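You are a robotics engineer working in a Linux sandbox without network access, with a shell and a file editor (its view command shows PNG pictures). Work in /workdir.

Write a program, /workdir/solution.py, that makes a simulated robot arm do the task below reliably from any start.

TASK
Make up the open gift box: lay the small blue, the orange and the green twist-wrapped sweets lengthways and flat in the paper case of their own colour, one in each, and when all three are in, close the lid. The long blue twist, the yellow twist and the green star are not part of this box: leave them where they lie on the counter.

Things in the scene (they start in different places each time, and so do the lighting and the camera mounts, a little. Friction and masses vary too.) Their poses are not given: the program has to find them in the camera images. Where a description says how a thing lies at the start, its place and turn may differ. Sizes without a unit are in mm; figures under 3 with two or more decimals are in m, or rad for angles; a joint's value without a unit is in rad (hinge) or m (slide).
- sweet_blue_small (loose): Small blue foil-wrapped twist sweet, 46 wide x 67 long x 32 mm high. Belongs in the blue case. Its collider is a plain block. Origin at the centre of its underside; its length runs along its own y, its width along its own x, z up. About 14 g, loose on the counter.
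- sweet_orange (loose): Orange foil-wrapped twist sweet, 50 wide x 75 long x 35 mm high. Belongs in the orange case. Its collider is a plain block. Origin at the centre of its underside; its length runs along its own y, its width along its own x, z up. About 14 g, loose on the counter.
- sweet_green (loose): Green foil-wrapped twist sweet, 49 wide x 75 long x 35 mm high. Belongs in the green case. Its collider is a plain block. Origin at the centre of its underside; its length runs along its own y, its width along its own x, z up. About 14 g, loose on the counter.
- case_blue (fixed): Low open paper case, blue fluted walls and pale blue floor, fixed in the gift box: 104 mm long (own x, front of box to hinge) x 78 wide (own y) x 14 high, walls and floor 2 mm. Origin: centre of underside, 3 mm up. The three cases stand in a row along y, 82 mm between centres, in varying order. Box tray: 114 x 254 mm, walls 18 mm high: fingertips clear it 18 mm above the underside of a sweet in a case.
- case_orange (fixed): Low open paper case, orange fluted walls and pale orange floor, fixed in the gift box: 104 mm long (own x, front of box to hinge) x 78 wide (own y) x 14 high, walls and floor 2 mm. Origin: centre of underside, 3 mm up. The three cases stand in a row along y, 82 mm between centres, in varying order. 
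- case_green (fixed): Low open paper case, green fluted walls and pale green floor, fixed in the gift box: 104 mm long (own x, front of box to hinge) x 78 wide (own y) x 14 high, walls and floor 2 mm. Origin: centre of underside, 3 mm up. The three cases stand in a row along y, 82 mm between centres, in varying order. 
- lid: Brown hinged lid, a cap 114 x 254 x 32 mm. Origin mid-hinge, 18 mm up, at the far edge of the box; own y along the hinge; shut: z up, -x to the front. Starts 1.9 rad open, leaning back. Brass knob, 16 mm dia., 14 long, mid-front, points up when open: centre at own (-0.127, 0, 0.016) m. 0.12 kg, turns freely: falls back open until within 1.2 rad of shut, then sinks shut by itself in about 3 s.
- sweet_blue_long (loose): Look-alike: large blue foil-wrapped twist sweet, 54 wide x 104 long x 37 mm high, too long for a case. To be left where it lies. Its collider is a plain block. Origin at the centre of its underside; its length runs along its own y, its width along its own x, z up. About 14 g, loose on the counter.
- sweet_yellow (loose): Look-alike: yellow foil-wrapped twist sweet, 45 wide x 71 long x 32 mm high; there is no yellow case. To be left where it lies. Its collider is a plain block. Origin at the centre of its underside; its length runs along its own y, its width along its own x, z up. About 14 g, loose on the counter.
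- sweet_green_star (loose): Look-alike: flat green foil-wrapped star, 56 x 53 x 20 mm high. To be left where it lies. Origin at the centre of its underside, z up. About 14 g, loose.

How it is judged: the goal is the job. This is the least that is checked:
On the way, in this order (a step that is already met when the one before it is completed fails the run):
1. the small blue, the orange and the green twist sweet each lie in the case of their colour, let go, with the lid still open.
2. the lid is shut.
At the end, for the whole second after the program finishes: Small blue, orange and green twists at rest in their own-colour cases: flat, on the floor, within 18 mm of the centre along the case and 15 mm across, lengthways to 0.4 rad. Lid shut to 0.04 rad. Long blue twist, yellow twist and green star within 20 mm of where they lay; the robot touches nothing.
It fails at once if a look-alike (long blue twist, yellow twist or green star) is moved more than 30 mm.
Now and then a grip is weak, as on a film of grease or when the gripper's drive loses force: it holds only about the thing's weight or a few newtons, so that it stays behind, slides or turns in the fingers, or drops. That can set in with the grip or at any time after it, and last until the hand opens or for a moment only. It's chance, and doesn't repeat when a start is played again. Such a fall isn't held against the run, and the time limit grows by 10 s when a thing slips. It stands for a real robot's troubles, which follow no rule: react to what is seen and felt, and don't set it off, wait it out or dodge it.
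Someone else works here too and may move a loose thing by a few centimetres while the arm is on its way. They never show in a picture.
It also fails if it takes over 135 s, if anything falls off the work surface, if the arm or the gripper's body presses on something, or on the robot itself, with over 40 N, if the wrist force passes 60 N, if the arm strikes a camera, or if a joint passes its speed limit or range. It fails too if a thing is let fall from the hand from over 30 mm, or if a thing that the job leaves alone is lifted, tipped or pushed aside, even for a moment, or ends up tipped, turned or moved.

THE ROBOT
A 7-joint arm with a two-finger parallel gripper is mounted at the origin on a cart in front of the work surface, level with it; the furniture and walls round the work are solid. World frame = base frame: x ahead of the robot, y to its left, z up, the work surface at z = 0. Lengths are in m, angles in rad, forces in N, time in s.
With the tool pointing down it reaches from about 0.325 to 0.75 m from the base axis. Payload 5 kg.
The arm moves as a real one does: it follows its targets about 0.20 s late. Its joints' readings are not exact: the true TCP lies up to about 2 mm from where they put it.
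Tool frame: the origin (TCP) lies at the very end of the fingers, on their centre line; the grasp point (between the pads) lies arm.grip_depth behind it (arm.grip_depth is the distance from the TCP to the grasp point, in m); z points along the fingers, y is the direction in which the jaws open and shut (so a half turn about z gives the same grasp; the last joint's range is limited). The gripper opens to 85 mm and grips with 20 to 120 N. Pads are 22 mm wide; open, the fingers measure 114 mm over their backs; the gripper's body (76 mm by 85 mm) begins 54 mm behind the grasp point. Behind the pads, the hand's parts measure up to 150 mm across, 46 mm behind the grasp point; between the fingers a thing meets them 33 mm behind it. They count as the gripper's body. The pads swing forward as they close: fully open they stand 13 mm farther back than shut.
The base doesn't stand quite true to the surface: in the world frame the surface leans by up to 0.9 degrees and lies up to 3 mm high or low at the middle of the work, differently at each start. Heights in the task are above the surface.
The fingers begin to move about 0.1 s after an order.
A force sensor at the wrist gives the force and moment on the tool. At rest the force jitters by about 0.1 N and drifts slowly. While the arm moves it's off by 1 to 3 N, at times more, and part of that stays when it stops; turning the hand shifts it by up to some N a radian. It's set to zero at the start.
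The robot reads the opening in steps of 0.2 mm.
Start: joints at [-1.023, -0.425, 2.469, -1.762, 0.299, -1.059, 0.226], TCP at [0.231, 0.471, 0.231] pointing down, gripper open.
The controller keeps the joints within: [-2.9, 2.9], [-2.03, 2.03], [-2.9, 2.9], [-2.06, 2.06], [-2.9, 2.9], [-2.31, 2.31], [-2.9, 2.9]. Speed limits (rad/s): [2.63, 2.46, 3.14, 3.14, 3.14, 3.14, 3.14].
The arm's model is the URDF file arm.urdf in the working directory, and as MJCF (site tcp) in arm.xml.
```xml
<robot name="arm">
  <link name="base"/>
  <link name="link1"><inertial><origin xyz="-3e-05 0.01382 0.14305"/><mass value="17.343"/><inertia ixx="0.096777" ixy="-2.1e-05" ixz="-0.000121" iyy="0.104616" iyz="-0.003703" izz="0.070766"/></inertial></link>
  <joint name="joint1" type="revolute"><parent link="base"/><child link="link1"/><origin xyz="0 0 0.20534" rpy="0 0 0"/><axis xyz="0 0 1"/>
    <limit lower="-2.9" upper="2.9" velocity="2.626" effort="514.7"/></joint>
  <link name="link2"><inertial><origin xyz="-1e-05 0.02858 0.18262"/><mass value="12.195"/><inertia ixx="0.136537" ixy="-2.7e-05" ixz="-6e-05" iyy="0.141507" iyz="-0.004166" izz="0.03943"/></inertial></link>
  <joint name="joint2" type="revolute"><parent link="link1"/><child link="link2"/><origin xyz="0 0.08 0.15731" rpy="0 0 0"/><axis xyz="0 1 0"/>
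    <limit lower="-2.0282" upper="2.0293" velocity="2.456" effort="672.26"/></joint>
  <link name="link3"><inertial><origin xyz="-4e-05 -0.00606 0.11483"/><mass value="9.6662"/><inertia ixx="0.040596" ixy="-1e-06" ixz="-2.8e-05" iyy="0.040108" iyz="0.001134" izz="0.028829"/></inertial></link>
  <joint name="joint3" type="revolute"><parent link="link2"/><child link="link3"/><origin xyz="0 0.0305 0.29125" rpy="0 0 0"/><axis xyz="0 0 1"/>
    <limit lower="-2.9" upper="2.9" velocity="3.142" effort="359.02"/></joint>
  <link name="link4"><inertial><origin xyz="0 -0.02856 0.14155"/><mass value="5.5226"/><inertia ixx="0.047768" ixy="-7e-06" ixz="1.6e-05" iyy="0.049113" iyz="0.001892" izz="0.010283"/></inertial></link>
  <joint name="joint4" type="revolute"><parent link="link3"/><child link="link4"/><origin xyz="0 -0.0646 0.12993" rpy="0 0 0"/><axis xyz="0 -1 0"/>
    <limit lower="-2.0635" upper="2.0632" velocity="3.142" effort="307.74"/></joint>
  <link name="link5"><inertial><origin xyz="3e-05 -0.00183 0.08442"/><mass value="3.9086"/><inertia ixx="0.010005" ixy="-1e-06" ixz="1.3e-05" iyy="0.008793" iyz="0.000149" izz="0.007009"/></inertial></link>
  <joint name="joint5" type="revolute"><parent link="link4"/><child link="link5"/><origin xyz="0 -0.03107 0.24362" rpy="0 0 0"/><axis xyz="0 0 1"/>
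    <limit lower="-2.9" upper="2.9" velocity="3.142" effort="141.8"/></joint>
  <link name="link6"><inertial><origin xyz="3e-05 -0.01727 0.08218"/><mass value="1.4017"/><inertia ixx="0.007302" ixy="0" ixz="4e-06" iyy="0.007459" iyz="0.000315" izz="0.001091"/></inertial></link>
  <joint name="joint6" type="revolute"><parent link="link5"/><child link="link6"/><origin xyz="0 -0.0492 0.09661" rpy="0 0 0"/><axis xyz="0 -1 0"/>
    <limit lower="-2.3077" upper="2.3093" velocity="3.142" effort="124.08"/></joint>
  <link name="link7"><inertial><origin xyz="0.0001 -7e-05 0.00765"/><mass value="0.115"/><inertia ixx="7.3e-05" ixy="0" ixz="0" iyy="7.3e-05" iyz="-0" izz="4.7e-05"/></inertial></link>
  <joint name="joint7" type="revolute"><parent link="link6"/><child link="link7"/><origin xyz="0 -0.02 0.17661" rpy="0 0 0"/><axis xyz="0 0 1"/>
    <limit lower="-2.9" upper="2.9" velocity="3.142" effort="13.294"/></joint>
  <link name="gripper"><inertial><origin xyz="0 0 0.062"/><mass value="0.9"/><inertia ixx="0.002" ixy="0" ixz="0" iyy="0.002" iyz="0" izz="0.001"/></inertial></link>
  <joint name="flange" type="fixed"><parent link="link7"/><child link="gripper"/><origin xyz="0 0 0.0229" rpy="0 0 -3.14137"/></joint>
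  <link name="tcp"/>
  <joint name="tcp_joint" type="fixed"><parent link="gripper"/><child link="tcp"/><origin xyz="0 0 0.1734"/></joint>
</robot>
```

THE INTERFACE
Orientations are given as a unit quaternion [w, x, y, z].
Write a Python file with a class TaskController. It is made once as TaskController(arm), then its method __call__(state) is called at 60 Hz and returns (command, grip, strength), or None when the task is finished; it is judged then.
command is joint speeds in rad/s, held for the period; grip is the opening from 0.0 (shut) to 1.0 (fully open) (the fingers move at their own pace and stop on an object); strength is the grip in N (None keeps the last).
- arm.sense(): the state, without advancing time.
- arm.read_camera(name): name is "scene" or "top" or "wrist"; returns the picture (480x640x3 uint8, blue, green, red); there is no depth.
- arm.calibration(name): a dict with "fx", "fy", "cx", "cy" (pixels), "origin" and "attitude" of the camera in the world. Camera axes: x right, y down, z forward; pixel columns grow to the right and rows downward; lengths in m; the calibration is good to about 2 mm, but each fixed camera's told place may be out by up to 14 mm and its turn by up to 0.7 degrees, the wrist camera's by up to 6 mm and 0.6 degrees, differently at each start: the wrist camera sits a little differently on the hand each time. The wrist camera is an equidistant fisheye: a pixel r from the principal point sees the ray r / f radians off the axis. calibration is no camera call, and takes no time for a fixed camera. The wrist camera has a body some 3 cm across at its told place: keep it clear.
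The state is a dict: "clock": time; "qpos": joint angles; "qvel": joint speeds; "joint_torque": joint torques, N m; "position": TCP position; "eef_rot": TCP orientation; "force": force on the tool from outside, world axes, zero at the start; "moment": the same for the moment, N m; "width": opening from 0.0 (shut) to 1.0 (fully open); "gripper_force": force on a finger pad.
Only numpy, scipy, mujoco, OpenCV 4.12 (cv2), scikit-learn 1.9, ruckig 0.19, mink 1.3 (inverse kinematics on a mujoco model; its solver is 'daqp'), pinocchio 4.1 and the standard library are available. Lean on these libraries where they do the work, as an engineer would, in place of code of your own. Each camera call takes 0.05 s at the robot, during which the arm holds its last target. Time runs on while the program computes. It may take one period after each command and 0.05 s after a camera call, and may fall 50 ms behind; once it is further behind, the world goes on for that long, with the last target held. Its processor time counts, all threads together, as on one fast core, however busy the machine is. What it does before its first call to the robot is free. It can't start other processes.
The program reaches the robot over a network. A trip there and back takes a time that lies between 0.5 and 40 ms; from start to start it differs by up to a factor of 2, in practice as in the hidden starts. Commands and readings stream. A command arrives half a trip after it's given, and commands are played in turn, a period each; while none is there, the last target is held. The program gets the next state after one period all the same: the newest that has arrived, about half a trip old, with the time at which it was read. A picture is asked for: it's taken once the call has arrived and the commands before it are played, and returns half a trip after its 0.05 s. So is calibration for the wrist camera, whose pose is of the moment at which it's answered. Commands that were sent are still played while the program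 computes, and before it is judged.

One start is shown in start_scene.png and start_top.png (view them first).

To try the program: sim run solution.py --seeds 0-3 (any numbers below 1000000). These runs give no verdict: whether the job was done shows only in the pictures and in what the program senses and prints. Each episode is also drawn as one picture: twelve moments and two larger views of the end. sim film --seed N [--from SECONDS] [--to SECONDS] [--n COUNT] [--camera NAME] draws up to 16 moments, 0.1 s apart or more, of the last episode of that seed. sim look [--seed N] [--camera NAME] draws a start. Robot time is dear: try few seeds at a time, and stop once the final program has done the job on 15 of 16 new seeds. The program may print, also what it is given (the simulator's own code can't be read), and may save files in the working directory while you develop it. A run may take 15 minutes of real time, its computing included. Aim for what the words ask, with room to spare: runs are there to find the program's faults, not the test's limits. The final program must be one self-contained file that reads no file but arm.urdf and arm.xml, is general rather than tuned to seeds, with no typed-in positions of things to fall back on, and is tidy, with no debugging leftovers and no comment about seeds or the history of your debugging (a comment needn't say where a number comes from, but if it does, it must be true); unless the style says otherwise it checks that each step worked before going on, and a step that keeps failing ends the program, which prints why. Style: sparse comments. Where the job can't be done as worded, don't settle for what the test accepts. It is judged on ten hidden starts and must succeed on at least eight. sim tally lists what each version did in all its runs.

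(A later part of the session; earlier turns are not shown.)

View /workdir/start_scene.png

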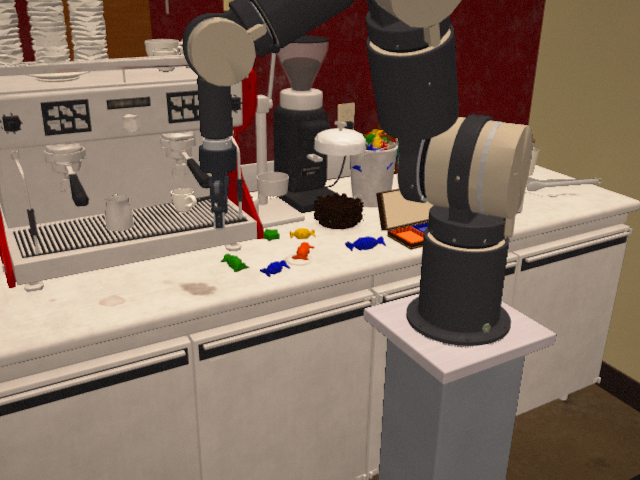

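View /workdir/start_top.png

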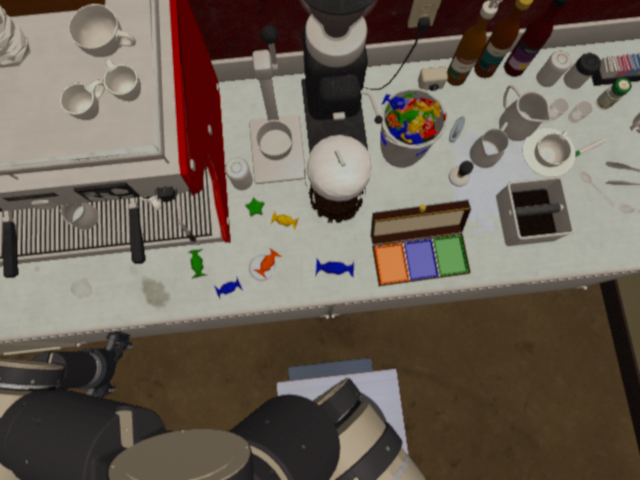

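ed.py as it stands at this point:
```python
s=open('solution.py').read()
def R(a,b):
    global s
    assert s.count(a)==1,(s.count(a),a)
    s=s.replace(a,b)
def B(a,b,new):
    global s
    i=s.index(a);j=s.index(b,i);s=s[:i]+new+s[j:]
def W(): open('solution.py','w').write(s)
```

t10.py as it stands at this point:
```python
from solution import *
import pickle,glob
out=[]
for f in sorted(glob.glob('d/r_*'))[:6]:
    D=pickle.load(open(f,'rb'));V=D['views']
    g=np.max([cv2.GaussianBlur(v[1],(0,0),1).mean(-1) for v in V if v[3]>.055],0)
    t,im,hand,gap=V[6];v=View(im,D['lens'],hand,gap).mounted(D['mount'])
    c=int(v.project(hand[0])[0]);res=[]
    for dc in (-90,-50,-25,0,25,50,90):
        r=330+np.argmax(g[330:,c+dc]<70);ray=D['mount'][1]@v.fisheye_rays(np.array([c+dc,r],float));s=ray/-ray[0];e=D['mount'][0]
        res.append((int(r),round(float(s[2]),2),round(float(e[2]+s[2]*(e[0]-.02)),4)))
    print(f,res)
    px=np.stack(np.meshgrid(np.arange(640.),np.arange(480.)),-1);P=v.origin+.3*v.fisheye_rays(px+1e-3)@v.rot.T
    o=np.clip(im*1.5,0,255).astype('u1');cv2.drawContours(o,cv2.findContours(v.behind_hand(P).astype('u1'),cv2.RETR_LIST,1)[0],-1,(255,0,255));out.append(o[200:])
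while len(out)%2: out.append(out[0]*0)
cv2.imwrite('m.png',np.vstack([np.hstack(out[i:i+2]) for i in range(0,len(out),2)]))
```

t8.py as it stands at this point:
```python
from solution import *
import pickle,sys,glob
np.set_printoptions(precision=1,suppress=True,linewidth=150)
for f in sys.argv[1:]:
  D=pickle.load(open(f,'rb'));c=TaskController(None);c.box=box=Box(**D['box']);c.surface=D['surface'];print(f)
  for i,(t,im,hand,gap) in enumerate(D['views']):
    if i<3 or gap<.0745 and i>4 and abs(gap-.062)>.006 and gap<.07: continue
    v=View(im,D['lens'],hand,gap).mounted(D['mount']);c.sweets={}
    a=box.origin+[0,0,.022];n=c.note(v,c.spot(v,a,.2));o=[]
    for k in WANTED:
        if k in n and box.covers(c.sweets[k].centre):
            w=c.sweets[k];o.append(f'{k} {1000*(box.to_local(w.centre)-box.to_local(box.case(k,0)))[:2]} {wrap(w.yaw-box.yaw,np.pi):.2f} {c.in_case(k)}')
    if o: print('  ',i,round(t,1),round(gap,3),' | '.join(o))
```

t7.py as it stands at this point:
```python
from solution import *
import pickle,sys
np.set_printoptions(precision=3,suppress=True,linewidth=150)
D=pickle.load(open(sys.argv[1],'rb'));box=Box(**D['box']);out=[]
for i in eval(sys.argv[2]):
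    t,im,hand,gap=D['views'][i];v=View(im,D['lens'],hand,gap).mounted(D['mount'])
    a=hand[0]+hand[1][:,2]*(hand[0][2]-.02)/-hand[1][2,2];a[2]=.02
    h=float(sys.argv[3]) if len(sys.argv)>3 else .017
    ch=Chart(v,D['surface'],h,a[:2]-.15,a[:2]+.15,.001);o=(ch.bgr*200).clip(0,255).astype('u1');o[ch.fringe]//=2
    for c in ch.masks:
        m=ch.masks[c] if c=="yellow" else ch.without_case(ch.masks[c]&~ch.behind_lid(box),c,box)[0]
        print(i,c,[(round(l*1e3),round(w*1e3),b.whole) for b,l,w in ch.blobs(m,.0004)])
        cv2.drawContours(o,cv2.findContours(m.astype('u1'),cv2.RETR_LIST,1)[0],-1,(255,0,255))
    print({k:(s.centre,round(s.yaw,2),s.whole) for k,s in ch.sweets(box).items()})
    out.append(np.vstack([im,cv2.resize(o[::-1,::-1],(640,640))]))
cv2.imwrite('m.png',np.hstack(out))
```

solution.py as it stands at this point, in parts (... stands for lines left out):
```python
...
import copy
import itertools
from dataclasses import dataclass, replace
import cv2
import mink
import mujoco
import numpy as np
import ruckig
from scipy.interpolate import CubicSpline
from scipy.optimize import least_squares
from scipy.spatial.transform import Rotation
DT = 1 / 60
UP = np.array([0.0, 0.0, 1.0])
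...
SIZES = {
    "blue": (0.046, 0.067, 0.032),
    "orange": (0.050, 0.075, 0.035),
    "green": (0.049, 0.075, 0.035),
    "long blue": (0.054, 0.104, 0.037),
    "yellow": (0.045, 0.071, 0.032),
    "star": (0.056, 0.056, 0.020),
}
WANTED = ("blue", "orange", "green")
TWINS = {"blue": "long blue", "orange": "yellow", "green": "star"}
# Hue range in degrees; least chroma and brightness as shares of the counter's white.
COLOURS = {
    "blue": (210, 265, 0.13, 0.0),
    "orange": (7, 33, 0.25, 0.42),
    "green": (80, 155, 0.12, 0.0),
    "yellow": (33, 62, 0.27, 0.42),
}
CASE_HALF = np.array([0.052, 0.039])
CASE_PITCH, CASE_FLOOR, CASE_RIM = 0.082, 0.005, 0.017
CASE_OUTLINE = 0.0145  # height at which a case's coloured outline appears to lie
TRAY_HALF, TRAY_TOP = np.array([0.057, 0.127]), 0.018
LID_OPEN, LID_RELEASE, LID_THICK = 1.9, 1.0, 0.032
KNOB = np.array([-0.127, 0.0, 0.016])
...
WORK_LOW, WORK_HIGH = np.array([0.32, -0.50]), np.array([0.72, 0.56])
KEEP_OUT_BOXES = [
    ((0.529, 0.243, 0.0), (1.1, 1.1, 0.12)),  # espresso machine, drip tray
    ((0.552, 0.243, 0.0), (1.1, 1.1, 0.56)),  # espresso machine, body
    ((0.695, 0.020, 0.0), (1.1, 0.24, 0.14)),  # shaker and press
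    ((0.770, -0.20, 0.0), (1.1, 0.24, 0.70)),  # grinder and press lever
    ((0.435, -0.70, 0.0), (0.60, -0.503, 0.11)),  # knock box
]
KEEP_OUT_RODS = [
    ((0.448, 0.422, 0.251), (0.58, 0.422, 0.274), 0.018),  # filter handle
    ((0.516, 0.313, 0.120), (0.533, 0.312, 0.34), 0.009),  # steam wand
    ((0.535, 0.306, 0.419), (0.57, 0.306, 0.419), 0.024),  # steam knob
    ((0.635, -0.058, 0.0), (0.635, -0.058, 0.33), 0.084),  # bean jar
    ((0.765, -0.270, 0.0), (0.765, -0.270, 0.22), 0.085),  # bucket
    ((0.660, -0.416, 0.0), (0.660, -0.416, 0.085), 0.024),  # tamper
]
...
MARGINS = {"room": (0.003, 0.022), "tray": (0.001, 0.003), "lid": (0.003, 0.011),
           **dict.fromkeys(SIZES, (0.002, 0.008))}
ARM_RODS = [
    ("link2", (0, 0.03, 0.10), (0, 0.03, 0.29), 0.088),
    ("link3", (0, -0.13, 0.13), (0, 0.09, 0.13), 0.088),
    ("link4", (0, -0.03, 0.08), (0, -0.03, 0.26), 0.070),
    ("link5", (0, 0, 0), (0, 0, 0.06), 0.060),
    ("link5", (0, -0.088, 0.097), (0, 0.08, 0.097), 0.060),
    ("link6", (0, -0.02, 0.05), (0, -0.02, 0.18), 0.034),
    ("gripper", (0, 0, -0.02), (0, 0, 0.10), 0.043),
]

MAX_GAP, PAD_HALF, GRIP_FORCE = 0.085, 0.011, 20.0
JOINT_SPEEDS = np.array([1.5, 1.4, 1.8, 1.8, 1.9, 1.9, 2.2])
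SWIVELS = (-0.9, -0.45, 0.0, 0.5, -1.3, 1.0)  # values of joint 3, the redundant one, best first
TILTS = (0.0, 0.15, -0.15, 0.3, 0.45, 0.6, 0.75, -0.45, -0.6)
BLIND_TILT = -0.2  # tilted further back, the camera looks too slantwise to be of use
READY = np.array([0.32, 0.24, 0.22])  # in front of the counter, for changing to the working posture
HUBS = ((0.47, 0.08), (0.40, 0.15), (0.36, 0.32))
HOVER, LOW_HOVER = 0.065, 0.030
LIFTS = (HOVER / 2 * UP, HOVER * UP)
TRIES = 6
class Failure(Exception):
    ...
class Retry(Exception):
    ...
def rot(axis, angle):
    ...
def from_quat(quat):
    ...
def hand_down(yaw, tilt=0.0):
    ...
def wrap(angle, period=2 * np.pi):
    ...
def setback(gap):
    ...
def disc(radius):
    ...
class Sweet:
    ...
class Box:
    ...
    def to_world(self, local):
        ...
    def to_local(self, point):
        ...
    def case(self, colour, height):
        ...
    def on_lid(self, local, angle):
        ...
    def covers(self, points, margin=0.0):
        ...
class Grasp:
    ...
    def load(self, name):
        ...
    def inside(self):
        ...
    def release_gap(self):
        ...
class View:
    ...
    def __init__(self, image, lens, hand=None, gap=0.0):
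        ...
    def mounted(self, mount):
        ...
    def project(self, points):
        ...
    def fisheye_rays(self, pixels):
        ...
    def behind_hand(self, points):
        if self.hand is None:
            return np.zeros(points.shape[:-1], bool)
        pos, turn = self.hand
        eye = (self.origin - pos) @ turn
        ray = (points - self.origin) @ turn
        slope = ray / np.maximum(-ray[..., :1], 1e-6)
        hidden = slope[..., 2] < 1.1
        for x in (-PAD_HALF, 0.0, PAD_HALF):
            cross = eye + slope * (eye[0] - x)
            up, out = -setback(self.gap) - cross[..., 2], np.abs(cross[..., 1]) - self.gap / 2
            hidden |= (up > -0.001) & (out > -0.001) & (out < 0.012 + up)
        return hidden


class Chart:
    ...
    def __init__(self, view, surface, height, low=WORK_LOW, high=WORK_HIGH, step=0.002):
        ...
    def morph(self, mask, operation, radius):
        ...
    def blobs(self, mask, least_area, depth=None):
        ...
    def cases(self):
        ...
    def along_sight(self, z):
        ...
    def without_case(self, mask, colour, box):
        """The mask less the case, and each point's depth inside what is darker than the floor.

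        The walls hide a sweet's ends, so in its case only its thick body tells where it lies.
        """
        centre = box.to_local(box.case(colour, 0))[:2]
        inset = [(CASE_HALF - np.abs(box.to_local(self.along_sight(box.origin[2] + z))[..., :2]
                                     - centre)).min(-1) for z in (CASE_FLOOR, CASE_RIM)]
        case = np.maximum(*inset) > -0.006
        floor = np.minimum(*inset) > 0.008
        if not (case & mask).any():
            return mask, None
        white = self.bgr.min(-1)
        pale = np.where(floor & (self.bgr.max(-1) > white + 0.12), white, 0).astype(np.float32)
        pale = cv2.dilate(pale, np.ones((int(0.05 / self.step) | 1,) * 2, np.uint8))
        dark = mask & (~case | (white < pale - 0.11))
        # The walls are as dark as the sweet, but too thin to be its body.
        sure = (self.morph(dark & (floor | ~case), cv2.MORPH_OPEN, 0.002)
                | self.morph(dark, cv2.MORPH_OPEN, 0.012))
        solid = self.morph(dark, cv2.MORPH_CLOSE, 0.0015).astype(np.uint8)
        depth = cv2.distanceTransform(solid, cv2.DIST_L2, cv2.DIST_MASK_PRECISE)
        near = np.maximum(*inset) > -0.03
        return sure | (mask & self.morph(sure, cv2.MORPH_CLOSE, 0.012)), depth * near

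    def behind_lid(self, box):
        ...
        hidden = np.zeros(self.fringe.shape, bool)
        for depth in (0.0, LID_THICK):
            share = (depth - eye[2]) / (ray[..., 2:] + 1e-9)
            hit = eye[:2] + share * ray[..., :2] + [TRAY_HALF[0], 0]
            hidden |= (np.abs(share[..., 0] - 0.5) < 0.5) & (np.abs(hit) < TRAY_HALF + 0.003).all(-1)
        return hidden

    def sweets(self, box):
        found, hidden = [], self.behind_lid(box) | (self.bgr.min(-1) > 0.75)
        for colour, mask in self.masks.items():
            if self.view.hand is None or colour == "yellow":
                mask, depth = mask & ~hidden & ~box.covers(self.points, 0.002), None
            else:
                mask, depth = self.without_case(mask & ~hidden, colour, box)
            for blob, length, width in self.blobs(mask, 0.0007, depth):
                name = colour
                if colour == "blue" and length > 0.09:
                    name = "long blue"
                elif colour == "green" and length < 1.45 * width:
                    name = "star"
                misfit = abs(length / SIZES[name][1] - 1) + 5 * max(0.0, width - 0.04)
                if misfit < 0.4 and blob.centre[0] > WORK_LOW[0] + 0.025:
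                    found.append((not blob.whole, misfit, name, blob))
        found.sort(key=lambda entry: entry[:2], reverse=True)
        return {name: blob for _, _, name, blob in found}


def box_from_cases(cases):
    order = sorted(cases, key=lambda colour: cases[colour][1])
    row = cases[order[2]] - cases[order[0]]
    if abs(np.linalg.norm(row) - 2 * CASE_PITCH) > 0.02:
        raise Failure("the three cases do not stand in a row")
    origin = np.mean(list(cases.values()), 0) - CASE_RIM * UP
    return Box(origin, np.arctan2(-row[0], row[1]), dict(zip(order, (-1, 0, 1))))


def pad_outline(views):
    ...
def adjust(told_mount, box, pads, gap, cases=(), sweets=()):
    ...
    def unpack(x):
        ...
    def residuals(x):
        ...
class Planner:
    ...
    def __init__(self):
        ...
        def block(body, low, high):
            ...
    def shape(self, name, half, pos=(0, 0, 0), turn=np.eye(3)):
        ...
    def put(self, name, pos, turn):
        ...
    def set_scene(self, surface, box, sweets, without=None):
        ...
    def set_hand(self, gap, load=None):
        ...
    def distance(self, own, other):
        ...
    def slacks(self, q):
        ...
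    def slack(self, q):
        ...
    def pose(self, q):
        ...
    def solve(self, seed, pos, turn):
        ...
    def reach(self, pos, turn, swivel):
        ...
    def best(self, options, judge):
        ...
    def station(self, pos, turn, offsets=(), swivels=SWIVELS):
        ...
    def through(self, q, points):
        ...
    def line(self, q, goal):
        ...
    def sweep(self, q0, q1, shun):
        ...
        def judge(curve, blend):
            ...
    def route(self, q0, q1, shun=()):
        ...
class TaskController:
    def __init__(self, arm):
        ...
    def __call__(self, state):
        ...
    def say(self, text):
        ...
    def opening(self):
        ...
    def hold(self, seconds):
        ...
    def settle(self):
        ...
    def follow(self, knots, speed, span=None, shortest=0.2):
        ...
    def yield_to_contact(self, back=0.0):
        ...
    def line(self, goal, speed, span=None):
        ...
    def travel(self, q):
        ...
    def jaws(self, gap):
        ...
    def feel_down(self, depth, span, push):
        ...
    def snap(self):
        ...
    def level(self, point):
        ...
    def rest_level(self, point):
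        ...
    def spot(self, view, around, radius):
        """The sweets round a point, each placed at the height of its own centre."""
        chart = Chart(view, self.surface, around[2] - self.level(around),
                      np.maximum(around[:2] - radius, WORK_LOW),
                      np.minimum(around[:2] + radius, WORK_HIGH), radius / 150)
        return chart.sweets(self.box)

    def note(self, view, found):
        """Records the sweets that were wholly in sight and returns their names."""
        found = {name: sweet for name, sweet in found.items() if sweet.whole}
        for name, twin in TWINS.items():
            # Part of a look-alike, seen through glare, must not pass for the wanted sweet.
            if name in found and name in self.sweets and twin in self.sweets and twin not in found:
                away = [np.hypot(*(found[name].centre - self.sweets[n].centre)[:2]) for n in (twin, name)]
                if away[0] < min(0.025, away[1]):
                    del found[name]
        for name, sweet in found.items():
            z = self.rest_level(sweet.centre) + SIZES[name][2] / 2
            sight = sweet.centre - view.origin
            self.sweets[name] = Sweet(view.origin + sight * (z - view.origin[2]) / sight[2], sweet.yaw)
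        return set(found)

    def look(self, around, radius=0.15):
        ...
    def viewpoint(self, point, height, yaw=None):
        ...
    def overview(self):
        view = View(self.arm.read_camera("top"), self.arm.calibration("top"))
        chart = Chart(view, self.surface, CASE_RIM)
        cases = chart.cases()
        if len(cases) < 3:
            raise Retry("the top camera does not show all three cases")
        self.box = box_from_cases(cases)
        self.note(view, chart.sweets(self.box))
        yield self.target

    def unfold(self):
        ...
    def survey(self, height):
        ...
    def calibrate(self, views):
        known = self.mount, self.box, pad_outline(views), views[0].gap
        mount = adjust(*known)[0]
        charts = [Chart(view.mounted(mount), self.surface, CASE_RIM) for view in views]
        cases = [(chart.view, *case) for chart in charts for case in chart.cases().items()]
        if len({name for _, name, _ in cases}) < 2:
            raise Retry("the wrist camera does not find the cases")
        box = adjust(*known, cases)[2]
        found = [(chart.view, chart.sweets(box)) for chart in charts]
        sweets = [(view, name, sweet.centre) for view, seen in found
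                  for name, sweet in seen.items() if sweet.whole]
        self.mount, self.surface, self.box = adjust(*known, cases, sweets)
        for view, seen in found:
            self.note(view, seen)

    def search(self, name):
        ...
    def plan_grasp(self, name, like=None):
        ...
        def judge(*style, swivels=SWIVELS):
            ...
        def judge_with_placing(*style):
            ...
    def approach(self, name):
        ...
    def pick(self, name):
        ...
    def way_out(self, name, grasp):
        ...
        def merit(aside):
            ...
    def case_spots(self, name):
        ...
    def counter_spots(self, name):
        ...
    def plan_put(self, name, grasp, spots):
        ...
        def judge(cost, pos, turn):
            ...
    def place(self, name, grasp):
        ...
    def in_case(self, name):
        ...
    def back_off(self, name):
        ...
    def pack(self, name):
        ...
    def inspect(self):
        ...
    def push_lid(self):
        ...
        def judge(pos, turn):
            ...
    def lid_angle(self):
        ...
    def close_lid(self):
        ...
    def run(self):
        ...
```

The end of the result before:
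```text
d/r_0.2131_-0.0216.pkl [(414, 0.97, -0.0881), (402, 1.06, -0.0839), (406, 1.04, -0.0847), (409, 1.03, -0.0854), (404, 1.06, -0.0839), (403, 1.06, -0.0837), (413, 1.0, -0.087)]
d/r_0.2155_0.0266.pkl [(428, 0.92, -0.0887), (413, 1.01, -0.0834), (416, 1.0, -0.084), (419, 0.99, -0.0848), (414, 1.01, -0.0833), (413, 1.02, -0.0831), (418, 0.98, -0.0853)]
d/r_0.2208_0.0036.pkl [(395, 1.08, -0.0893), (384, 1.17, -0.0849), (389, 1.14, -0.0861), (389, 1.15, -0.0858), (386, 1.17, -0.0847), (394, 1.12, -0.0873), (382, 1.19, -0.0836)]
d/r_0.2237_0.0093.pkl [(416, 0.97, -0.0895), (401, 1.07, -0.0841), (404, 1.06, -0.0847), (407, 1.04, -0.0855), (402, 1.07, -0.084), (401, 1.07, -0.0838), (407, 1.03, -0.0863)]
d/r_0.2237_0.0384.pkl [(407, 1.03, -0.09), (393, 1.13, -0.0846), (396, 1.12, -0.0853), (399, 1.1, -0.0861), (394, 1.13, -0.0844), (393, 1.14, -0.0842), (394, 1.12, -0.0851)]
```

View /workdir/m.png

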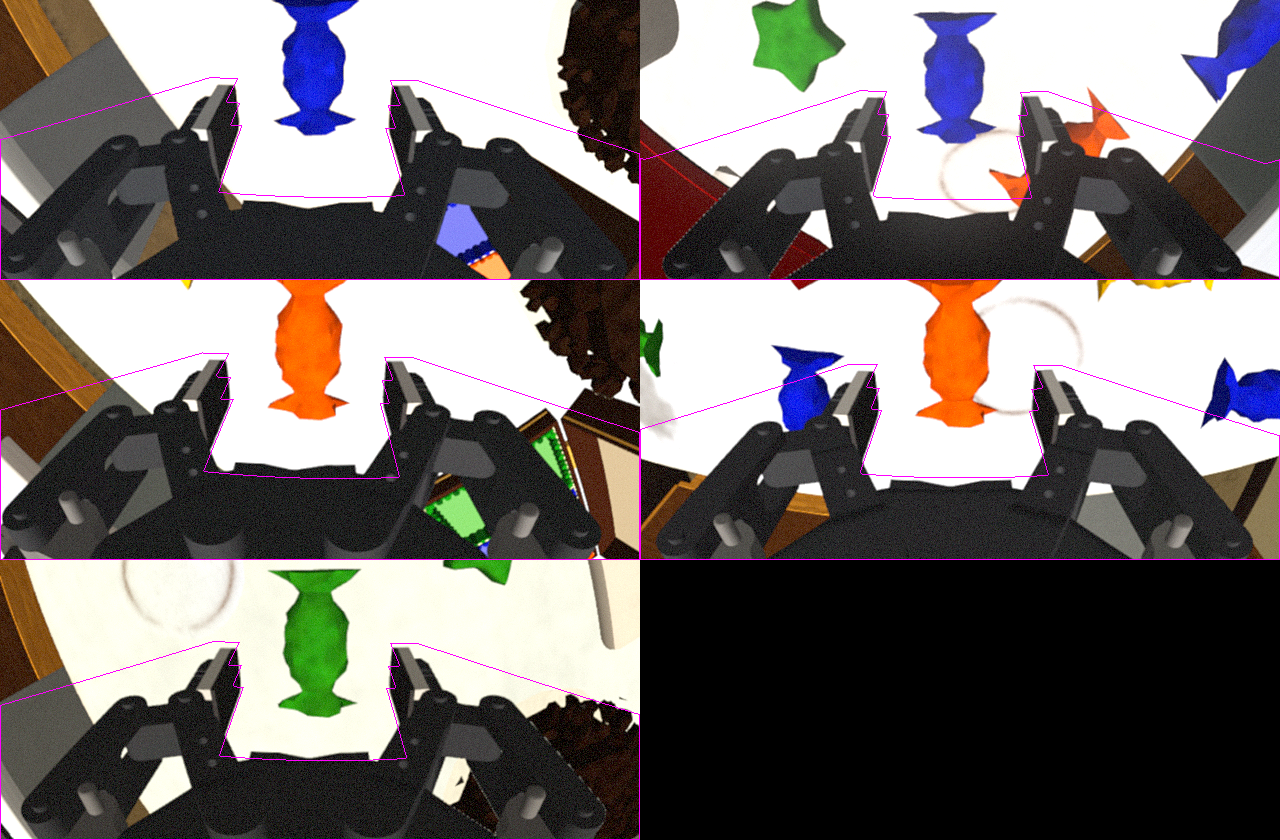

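```bash
cd /workdir && python - <<'E'
from ed import *
R('''        hidden = slope[..., 2] < 1.1
        for x in (-PAD_HALF, 0.0, PAD_HALF):
''','''        _, y, z = np.moveaxis(eye + slope * (eye[0] - 0.02), -1, 0)
        palm, links = z < -0.079, (z < -0.055) & (np.abs(y) > self.gap / 2 + 0.5 * (z + 0.055))
        hidden = palm | links
        for x in (-PAD_HALF, 0.0, PAD_HALF):
''')
R('''"blue": (210, 265, 0.13, 0.0)''','''"blue": (210, 285, 0.13, 0.0)''')
R('''        near = np.maximum(*inset) > -0.03
        return sure | (mask & self.morph(sure, cv2.MORPH_CLOSE, 0.012)), depth * near
''','''        mask = sure | (mask & self.morph(sure, cv2.MORPH_CLOSE, 0.012))
        labels = cv2.connectedComponents(mask.astype(np.uint8))[1]
        return mask, depth * np.isin(labels, labels[mask & floor])
''')
R('''    def sweets(self, box):
        found, hidden''','''    def sweets(self, box, known):
        found, hidden''')
R('''                if misfit < 0.4 and blob.centre[0] > WORK_LOW[0] + 0.025:
''','''                on_counter = blob.centre[0] > WORK_LOW[0] + 0.025
                if misfit < 0.4 and on_counter and not part_of_twin(name, blob, known):
''')
R('''def box_from_cases(cases):''','''def part_of_twin(name, blob, known):
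    """A half-hidden look-alike can pass for the wanted sweet; its place gives it away."""
    if name not in known or TWINS.get(name) not in known:
        return False
    own, twin = (np.hypot(*(blob.centre - known[n].centre)[:2]) for n in (name, TWINS[name]))
    return twin < min(0.04, own)


def box_from_cases(cases):''')
B('''        for name, twin in TWINS.items():
            # Part of''','''        for name, sweet in found.items():
            z = self.rest''','')
R("return chart.sweets(self.box)","return chart.sweets(self.box, self.sweets)")
R("self.note(view, chart.sweets(self.box))","self.note(view, chart.sweets(self.box, {}))")
R("chart.sweets(box)) for chart","chart.sweets(box, self.sweets)) for chart")
W()
E
sed -i 's/ch.sweets(box)/ch.sweets(box,{})/' t7.py; grep -n "sweets(" t*.py | head
python t10.py >/dev/null; cp m.png m3.png
python t7.py d/r_0.2155_0.0266.pkl '(8,9,14)'; cp m.png m4.png; python t7.py d/r_0.2237_0.0384.pkl '(12,15,25)'; python t8.py d/r_*
```

View /workdir/m3.png

View /workdir/m4.png

```text
t1.py:12:    s=ch.sweets(b)
t1.py:24:    S+=[(i,'case',k,v.project(p)) for k,p in c.cases().items()]+[(i,'sweet',k,v.project(p.centre)) for k,p in c.sweets(box).items() if p.whole]
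t2.py:17:    c.note(v,ch.sweets(c.box));P.model.geom('camera').pos=[.076,.005,-.141]
t4.py:5:    c.box=box_from_cases(ch.cases());c.note(v,ch.sweets(c.box));P.model.geom('camera').pos=[.076,.005,-.141]
t7.py:14:    print({k:(s.centre,round(s.yaw,2),s.whole) for k,s in ch.sweets(box,{}).items()})
8 blue [(60, 26, np.True_)]
8 orange [(33, 16, np.True_), (56, 27, np.True_)]
8 green []
8 yellow [(54, 28, np.False_)]
{'yellow': (array([ 0.41 , -0.117,  0.019]), np.float64(1.54), np.False_), 'orange': (array([ 0.48 , -0.221,  0.017]), np.float64(1.41), np.True_), 'blue': (array([ 0.449, -0.224,  0.017]), np.float64(1.34), np.True_)}
9 blue [(63, 26, np.True_)]
9 orange [(49, 28, np.True_)]
9 green []
9 yellow [(41, 28, np.False_)]
{'orange': (array([ 0.477, -0.233,  0.017]), np.float64(1.37), np.True_), 'blue': (array([ 0.449, -0.224,  0.017]), np.float64(1.32), np.True_)}
14 blue [(66, 26, np.True_)]
14 orange []
14 green []
14 yellow [(61, 27, np.False_)]
{'yellow': (array([ 0.411, -0.113,  0.019]), np.float64(1.52), np.False_), 'blue': (array([ 0.448, -0.221,  0.017]), np.float64(1.31), np.True_)}
12 blue [(65, 26, np.False_), (69, 28, np.True_)]
12 orange []
12 green []
12 yellow []
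{'blue': (array([0.464, 0.288, 0.018]), np.float64(0.86), np.True_)}
15 blue [(66, 27, np.False_), (69, 28, np.True_)]
15 orange []
15 green []
15 yellow []
{'blue': (array([0.464, 0.288, 0.018]), np.float64(0.85), np.True_)}
25 blue [(66, 27, np.False_), (69, 28, np.True_)]
25 orange []
25 green []
25 yellow []
{'blue': (array([0.464, 0.288, 0.018]), np.float64(0.85), np.True_)}
d/r_0.2131_-0.0216.pkl
   8 23.1 0.085 blue [ 16.1 -12.5] -0.04 False
   9 25.0 0.062 blue [ 15.6 -12.4] -0.03 False
   10 26.4 0.062 blue [ 15.8 -12.4] -0.02 False
   12 40.9 0.071 blue [-0.  -0.4] -0.00 True
   15 51.4 0.085 blue [ 1.2 -1.2] -0.00 True
   19 66.8 0.075 orange [ 0.4 -0. ] -0.00 True
   26 91.5 0.074 blue [ 1.2 -0.3] 0.08 True | green [-1.4 -0.8] -0.01 True
   27 93.2 0.085 blue [ 1.2 -0.2] -0.01 True | orange [ 3.4 -0. ] -0.01 True | green [-2.3  0.3] -0.01 True
d/r_0.2155_0.0266.pkl
   7 22.3 0.085 blue [-2.2 84.7] 1.28 False
   8 25.4 0.062 blue [-3.6 82.8] 1.24 False
   9 26.8 0.062 blue [-4.2 81.7] 1.21 False | orange [ 20.6 -20.6] 1.32 False
   10 28.7 0.083 blue [-5.6 84.2] 1.18 False
   11 30.0 0.083 blue [-5.8 85.2] 1.19 False
   12 32.1 0.083 blue [-5.6 85.3] 1.17 False | orange [-33.9  16.3] 1.55 False
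   14 36.4 0.085 blue [-3.8 83.3] 1.21 False
   15 38.3 0.083 blue [-6.2 84.8] 1.16 False
   17 42.7 0.085 blue [-3.8 83.4] 1.22 False
   18 44.5 0.083 blue [-6.2 84.8] 1.17 False
   20 48.9 0.085 blue [-3.8 83.4] 1.21 False
   21 50.7 0.083 blue [-6.3 84.8] 1.16 False
   23 55.0 0.085 blue [-3.8 83.4] 1.22 False
   24 56.9 0.083 blue [-6.3 84.8] 1.16 False
d/r_0.2208_0.0036.pkl
   7 22.1 0.085 orange [ 5.8 75.3] -0.03 False
   8 23.8 0.066 orange [ 4.8 75.6] -0.02 False
   9 25.1 0.066 orange [ 4.4 75.4] -0.01 False
   11 39.6 0.075 orange [-0.8  1.2] -0.02 True
   14 51.4 0.085 orange [0.7 1.7] -0.01 True
   18 70.0 0.074 green [34.3  2. ] 0.00 False
   19 71.4 0.065 green [33.5  1.8] 0.02 False
   20 72.8 0.065 green [31.7  1.9] 0.01 False
   21 78.9 0.085 orange [1.2 2.2] 0.00 True | green [13.1 -1.2] -0.17 False
   22 81.2 0.065 orange [-1.6  0.4] 0.05 True | green [10.6 -0.9] -0.18 False
   23 82.6 0.065 green [10.3 -0.8] -0.17 False
   25 97.8 0.074 green [0.8 0.7] 0.01 True
   29 115.0 0.071 blue [ 1.9 -0.2] 0.01 True
   30 116.8 0.085 blue [ 2.2 -0.1] -0.01 True | orange [1.3 1.5] -0.02 True | green [3.5 0.1] -0.01 True
d/r_0.2237_0.0093.pkl
   8 27.4 0.075 orange [ 0.1 -0.1] -0.02 True
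   12 45.5 0.071 blue [ 2.3 -0. ] -0.01 True
   16 70.3 0.085 orange [-2.1  1. ] -0.01 True | green [-4.4  0.7] 0.01 True
   17 72.0 0.085 blue [2.8 0.2] -0.01 True | orange [-1.7  0.2] -0.01 True | green [-5.1 -0.6] -0.00 True
d/r_0.2237_0.0384.pkl
   8 27.4 0.074 green [ 0.8 -0.3] 0.01 True
   11 48.9 0.085 orange [-4.7  4. ] 0.01 True
```

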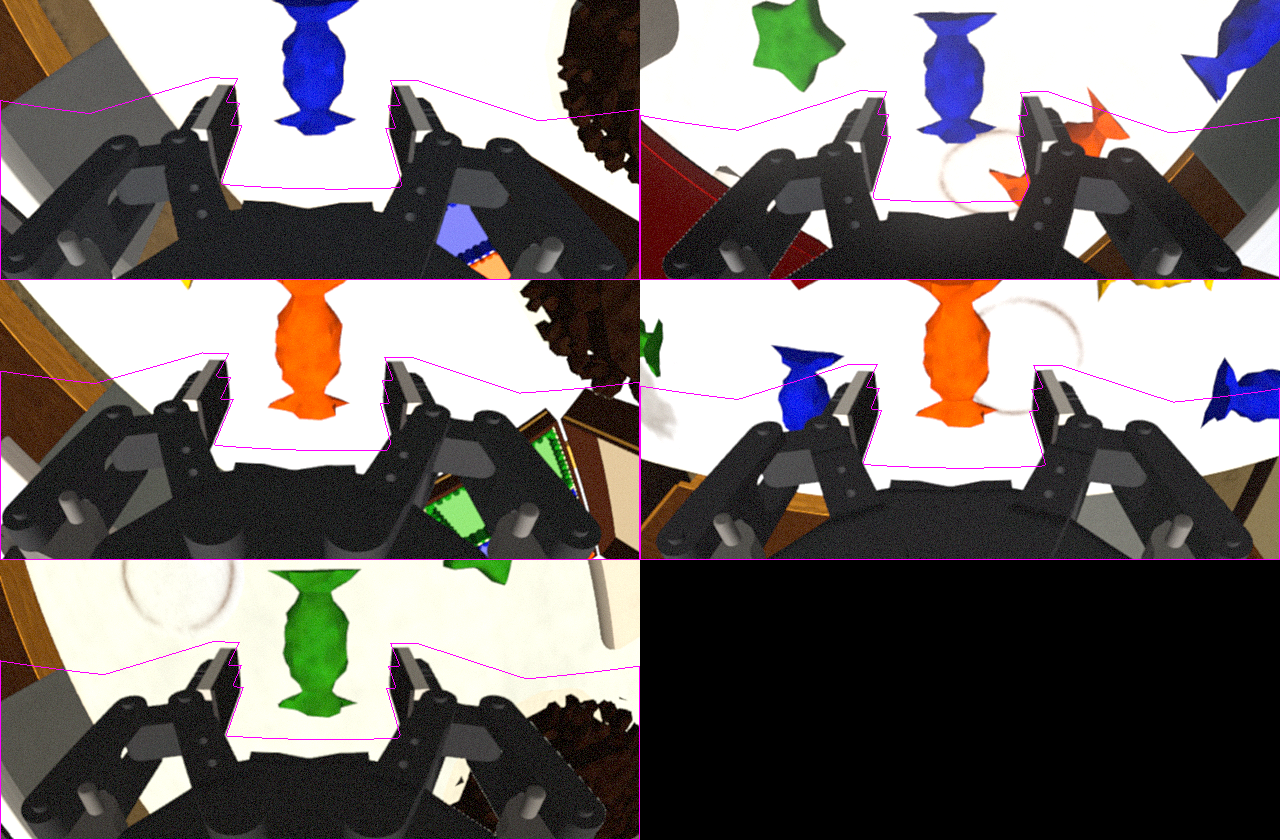

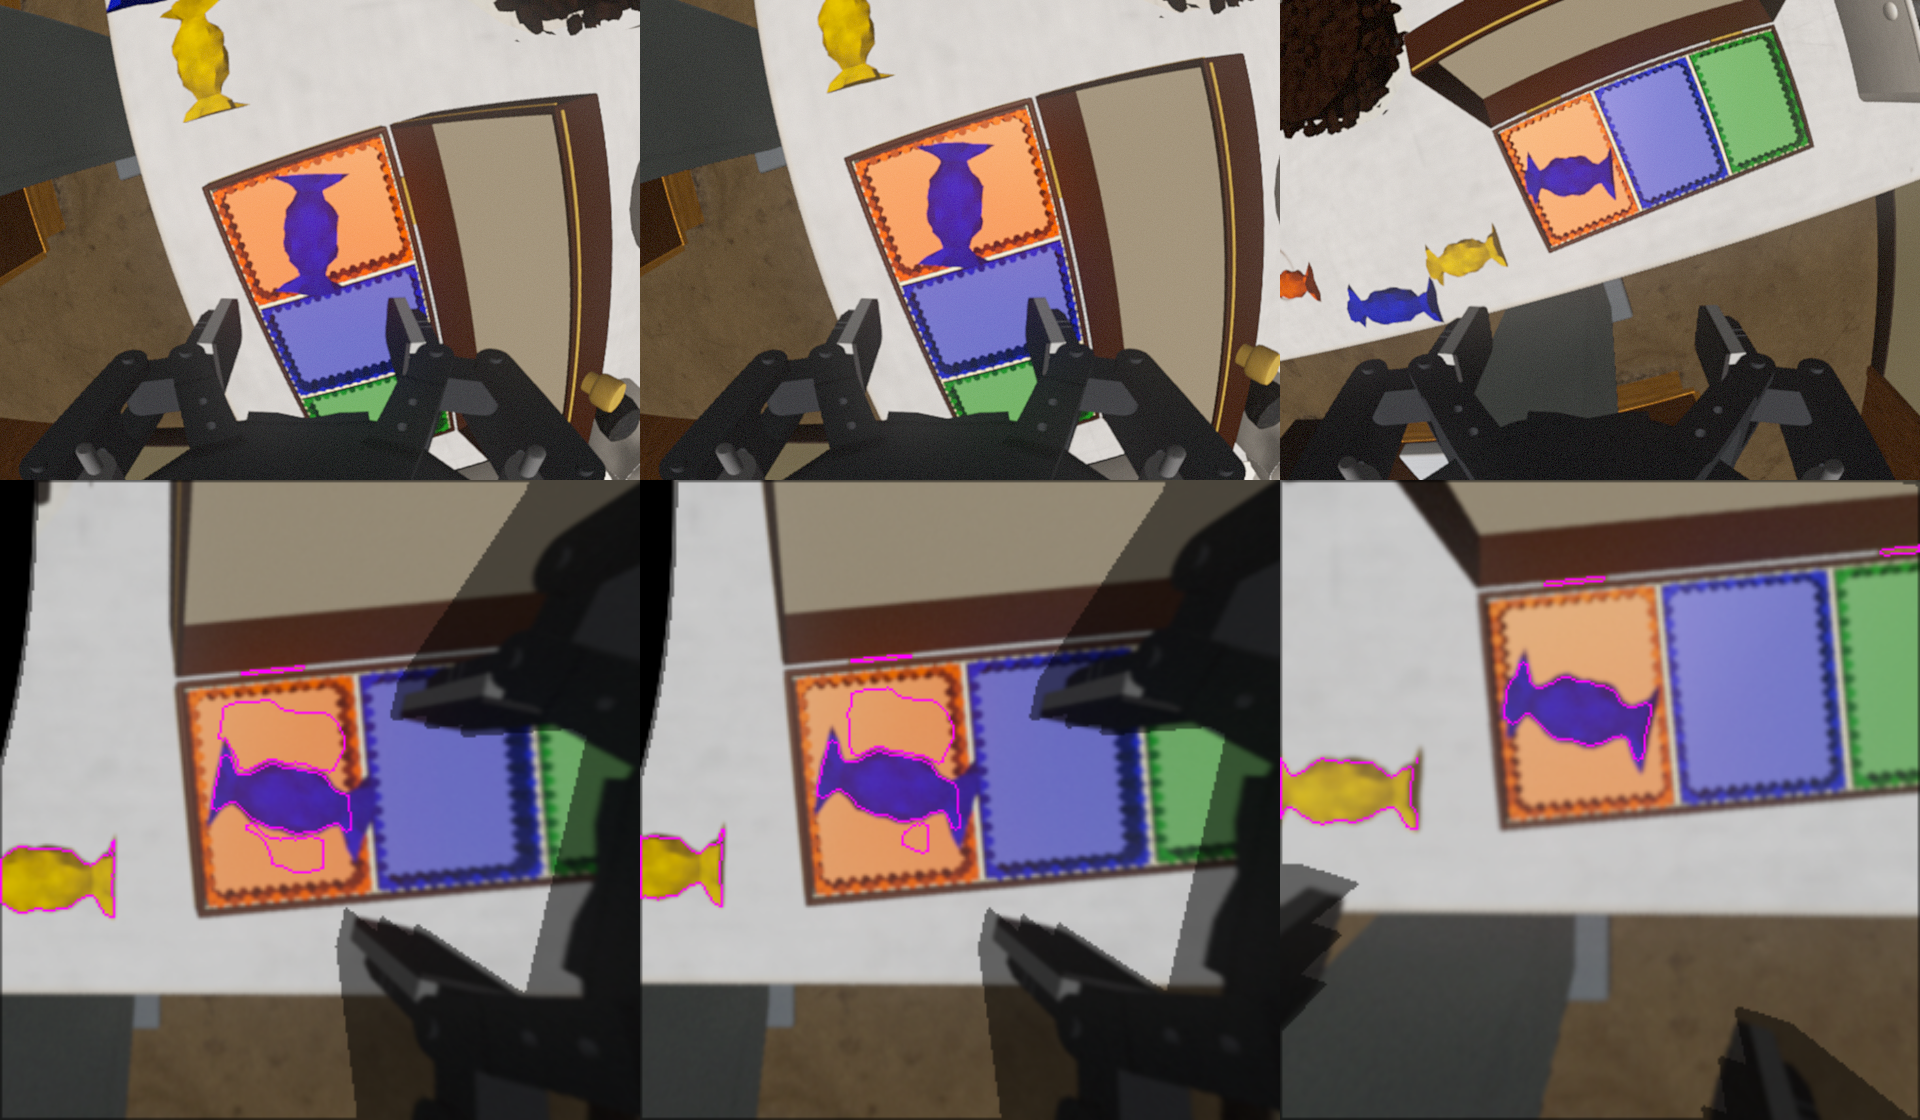

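```bash
cd /workdir && python - <<'E'
from ed import *
R('''        _, y, z = np.moveaxis(eye + slope * (eye[0] - 0.02), -1, 0)
        palm, links = z < -0.079, (z < -0.055) & (np.abs(y) > self.gap / 2 + 0.5 * (z + 0.055))
        hidden = palm | links
''','''        hidden = eye[2] + slope[..., 2] * (eye[0] - PALM_EDGE[0]) < PALM_EDGE[2]
''')
R('''JOINT_SPEEDS =''','''PALM_EDGE = (0.02, 0.0, -0.078)  # in the tool frame; the wrist camera sees nothing behind it
JOINT_SPEEDS =''')
R('''        pale = np.where(floor & (self.bgr.max(-1) > white + 0.12), white, 0).astype(np.float32)
''','''        foreign = np.any([self.masks[other] for other in WANTED if other != colour], 0)
        paper = floor & (self.bgr.max(-1) > white + 0.12) & ~self.morph(foreign, cv2.MORPH_DILATE, 0.004)
        pale = np.where(paper, white, 0).astype(np.float32)
''')
R("labels[mask & floor])","labels[mask & (np.maximum(*inset) > -0.01)])")
W()
E
sed -i 's/ch.sweets(c.box)/ch.sweets(c.box,{})/' t2.py t4.py
python t7.py d/r_0.2155_0.0266.pkl '(8,9,12)'; python t8.py d/r_*; python t7.py d/r_0.2208_0.0036.pkl '(15,16,8)'
```

View /workdir/m.png

```text
8 blue [(60, 26, np.True_)]
8 orange []
8 green []
8 yellow [(54, 28, np.False_)]
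{'yellow': (array([ 0.41 , -0.117,  0.019]), np.float64(1.54), np.False_), 'blue': (array([ 0.448, -0.227,  0.017]), np.float64(1.34), np.True_)}
9 blue [(63, 26, np.True_)]
9 orange []
9 green []
9 yellow [(41, 28, np.False_)]
{'blue': (array([ 0.448, -0.227,  0.017]), np.float64(1.32), np.True_)}
12 blue [(68, 27, np.True_)]
12 orange [(33, 24, np.False_)]
12 green []
12 yellow [(220, 4, np.False_)]
{'blue': (array([ 0.445, -0.219,  0.017]), np.float64(1.28), np.True_)}
d/r_0.2131_-0.0216.pkl
   8 23.1 0.085 blue [ 16.1 -12.5] -0.04 False
   9 25.0 0.062 blue [ 15.6 -12.4] -0.03 False
   10 26.4 0.062 blue [ 15.8 -12.4] -0.02 False
   12 40.9 0.071 blue [-0.  -0.4] -0.00 True
   15 51.4 0.085 blue [ 1.2 -1.2] -0.00 True
   19 66.8 0.075 orange [ 0.4 -0. ] -0.00 True
   26 91.5 0.074 blue [ 1.2 -0.3] 0.08 True | green [-1.4 -0.8] -0.01 True
   27 93.2 0.085 blue [ 1.2 -0.2] -0.01 True | orange [ 3.4 -0. ] -0.01 True | green [-2.3  0.3] -0.01 True
d/r_0.2155_0.0266.pkl
   7 22.3 0.085 blue [-2.2 84.7] 1.28 False
   8 25.4 0.062 blue [-4.5 79.5] 1.24 False
   9 26.8 0.062 blue [-4.4 79.6] 1.21 False
   10 28.7 0.083 blue [-5.6 84.2] 1.18 False
   11 30.0 0.083 blue [-5.8 85.2] 1.19 False
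   12 32.1 0.083 blue [-5.6 85.3] 1.17 False
   14 36.4 0.085 blue [-3.8 82.8] 1.21 False
   15 38.3 0.083 blue [-6.2 84.8] 1.16 False
   17 42.7 0.085 blue [-3.8 82.8] 1.22 False
   18 44.5 0.083 blue [-6.2 84.8] 1.17 False
   20 48.9 0.085 blue [-3.9 82.9] 1.21 False
   21 50.7 0.083 blue [-6.3 84.8] 1.16 False
   23 55.0 0.085 blue [-3.8 82.8] 1.22 False
   24 56.9 0.083 blue [-6.3 84.8] 1.16 False
d/r_0.2208_0.0036.pkl
   7 22.1 0.085 orange [ 5.8 75.3] -0.03 False
   8 23.8 0.066 orange [ 4.8 75.6] -0.02 False
   9 25.1 0.066 orange [ 4.4 75.4] -0.01 False
   11 39.6 0.075 orange [-0.8  1.2] -0.02 True
   14 51.4 0.085 orange [0.7 1.7] -0.01 True
   18 70.0 0.074 green [34.3  2. ] 0.00 False
   19 71.4 0.065 green [33.5  1.8] 0.02 False
   20 72.8 0.065 green [31.7  1.9] 0.01 False
   21 78.9 0.085 orange [1.2 2.2] 0.00 True | green [13.1 -1.2] -0.17 False
   22 81.2 0.065 orange [-1.6  0.4] 0.05 True | green [10.6 -0.9] -0.18 False
   23 82.6 0.065 orange [-1.6 -0.1] 0.10 True | green [10.3 -0.8] -0.17 False
   25 97.8 0.074 green [0.8 0.7] 0.01 True
   29 115.0 0.071 blue [ 1.9 -0.2] 0.01 True
   30 116.8 0.085 blue [ 2.2 -0.1] -0.01 True | orange [1.3 1.5] -0.02 True | green [3.5 0.1] -0.01 True
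d/r_0.2237_0.0093.pkl
   8 27.4 0.075 orange [ 0.1 -0.1] -0.02 True
   12 45.5 0.071 blue [ 2.3 -0. ] -0.01 True
   16 70.3 0.085 orange [-2.1  1. ] -0.01 True | green [-4.4  0.7] 0.01 True
   17 72.0 0.085 blue [2.8 0.2] -0.01 True | orange [-1.7  0.2] -0.01 True | green [-5.1 -0.6] -0.00 True
d/r_0.2237_0.0384.pkl
   8 27.4 0.074 green [ 0.8 -0.3] 0.01 True
   11 48.9 0.085 orange [-4.7  4. ] 0.01 True
15 blue []
15 orange []
15 green [(77, 30, np.True_)]
15 yellow []
{'green': (array([ 0.453, -0.054,  0.017]), np.float64(-2.41), np.True_)}
16 blue []
16 orange [(34, 26, np.False_)]
16 green [(77, 30, np.True_)]
16 yellow []
{'green': (array([ 0.453, -0.054,  0.017]), np.float64(-2.4), np.True_)}
8 blue []
8 orange [(79, 29, np.True_)]
8 green []
8 yellow [(306, 4, np.False_), (30, 23, np.False_)]
{'orange': (array([ 0.464, -0.248,  0.016]), np.float64(2.98), np.True_)}
```

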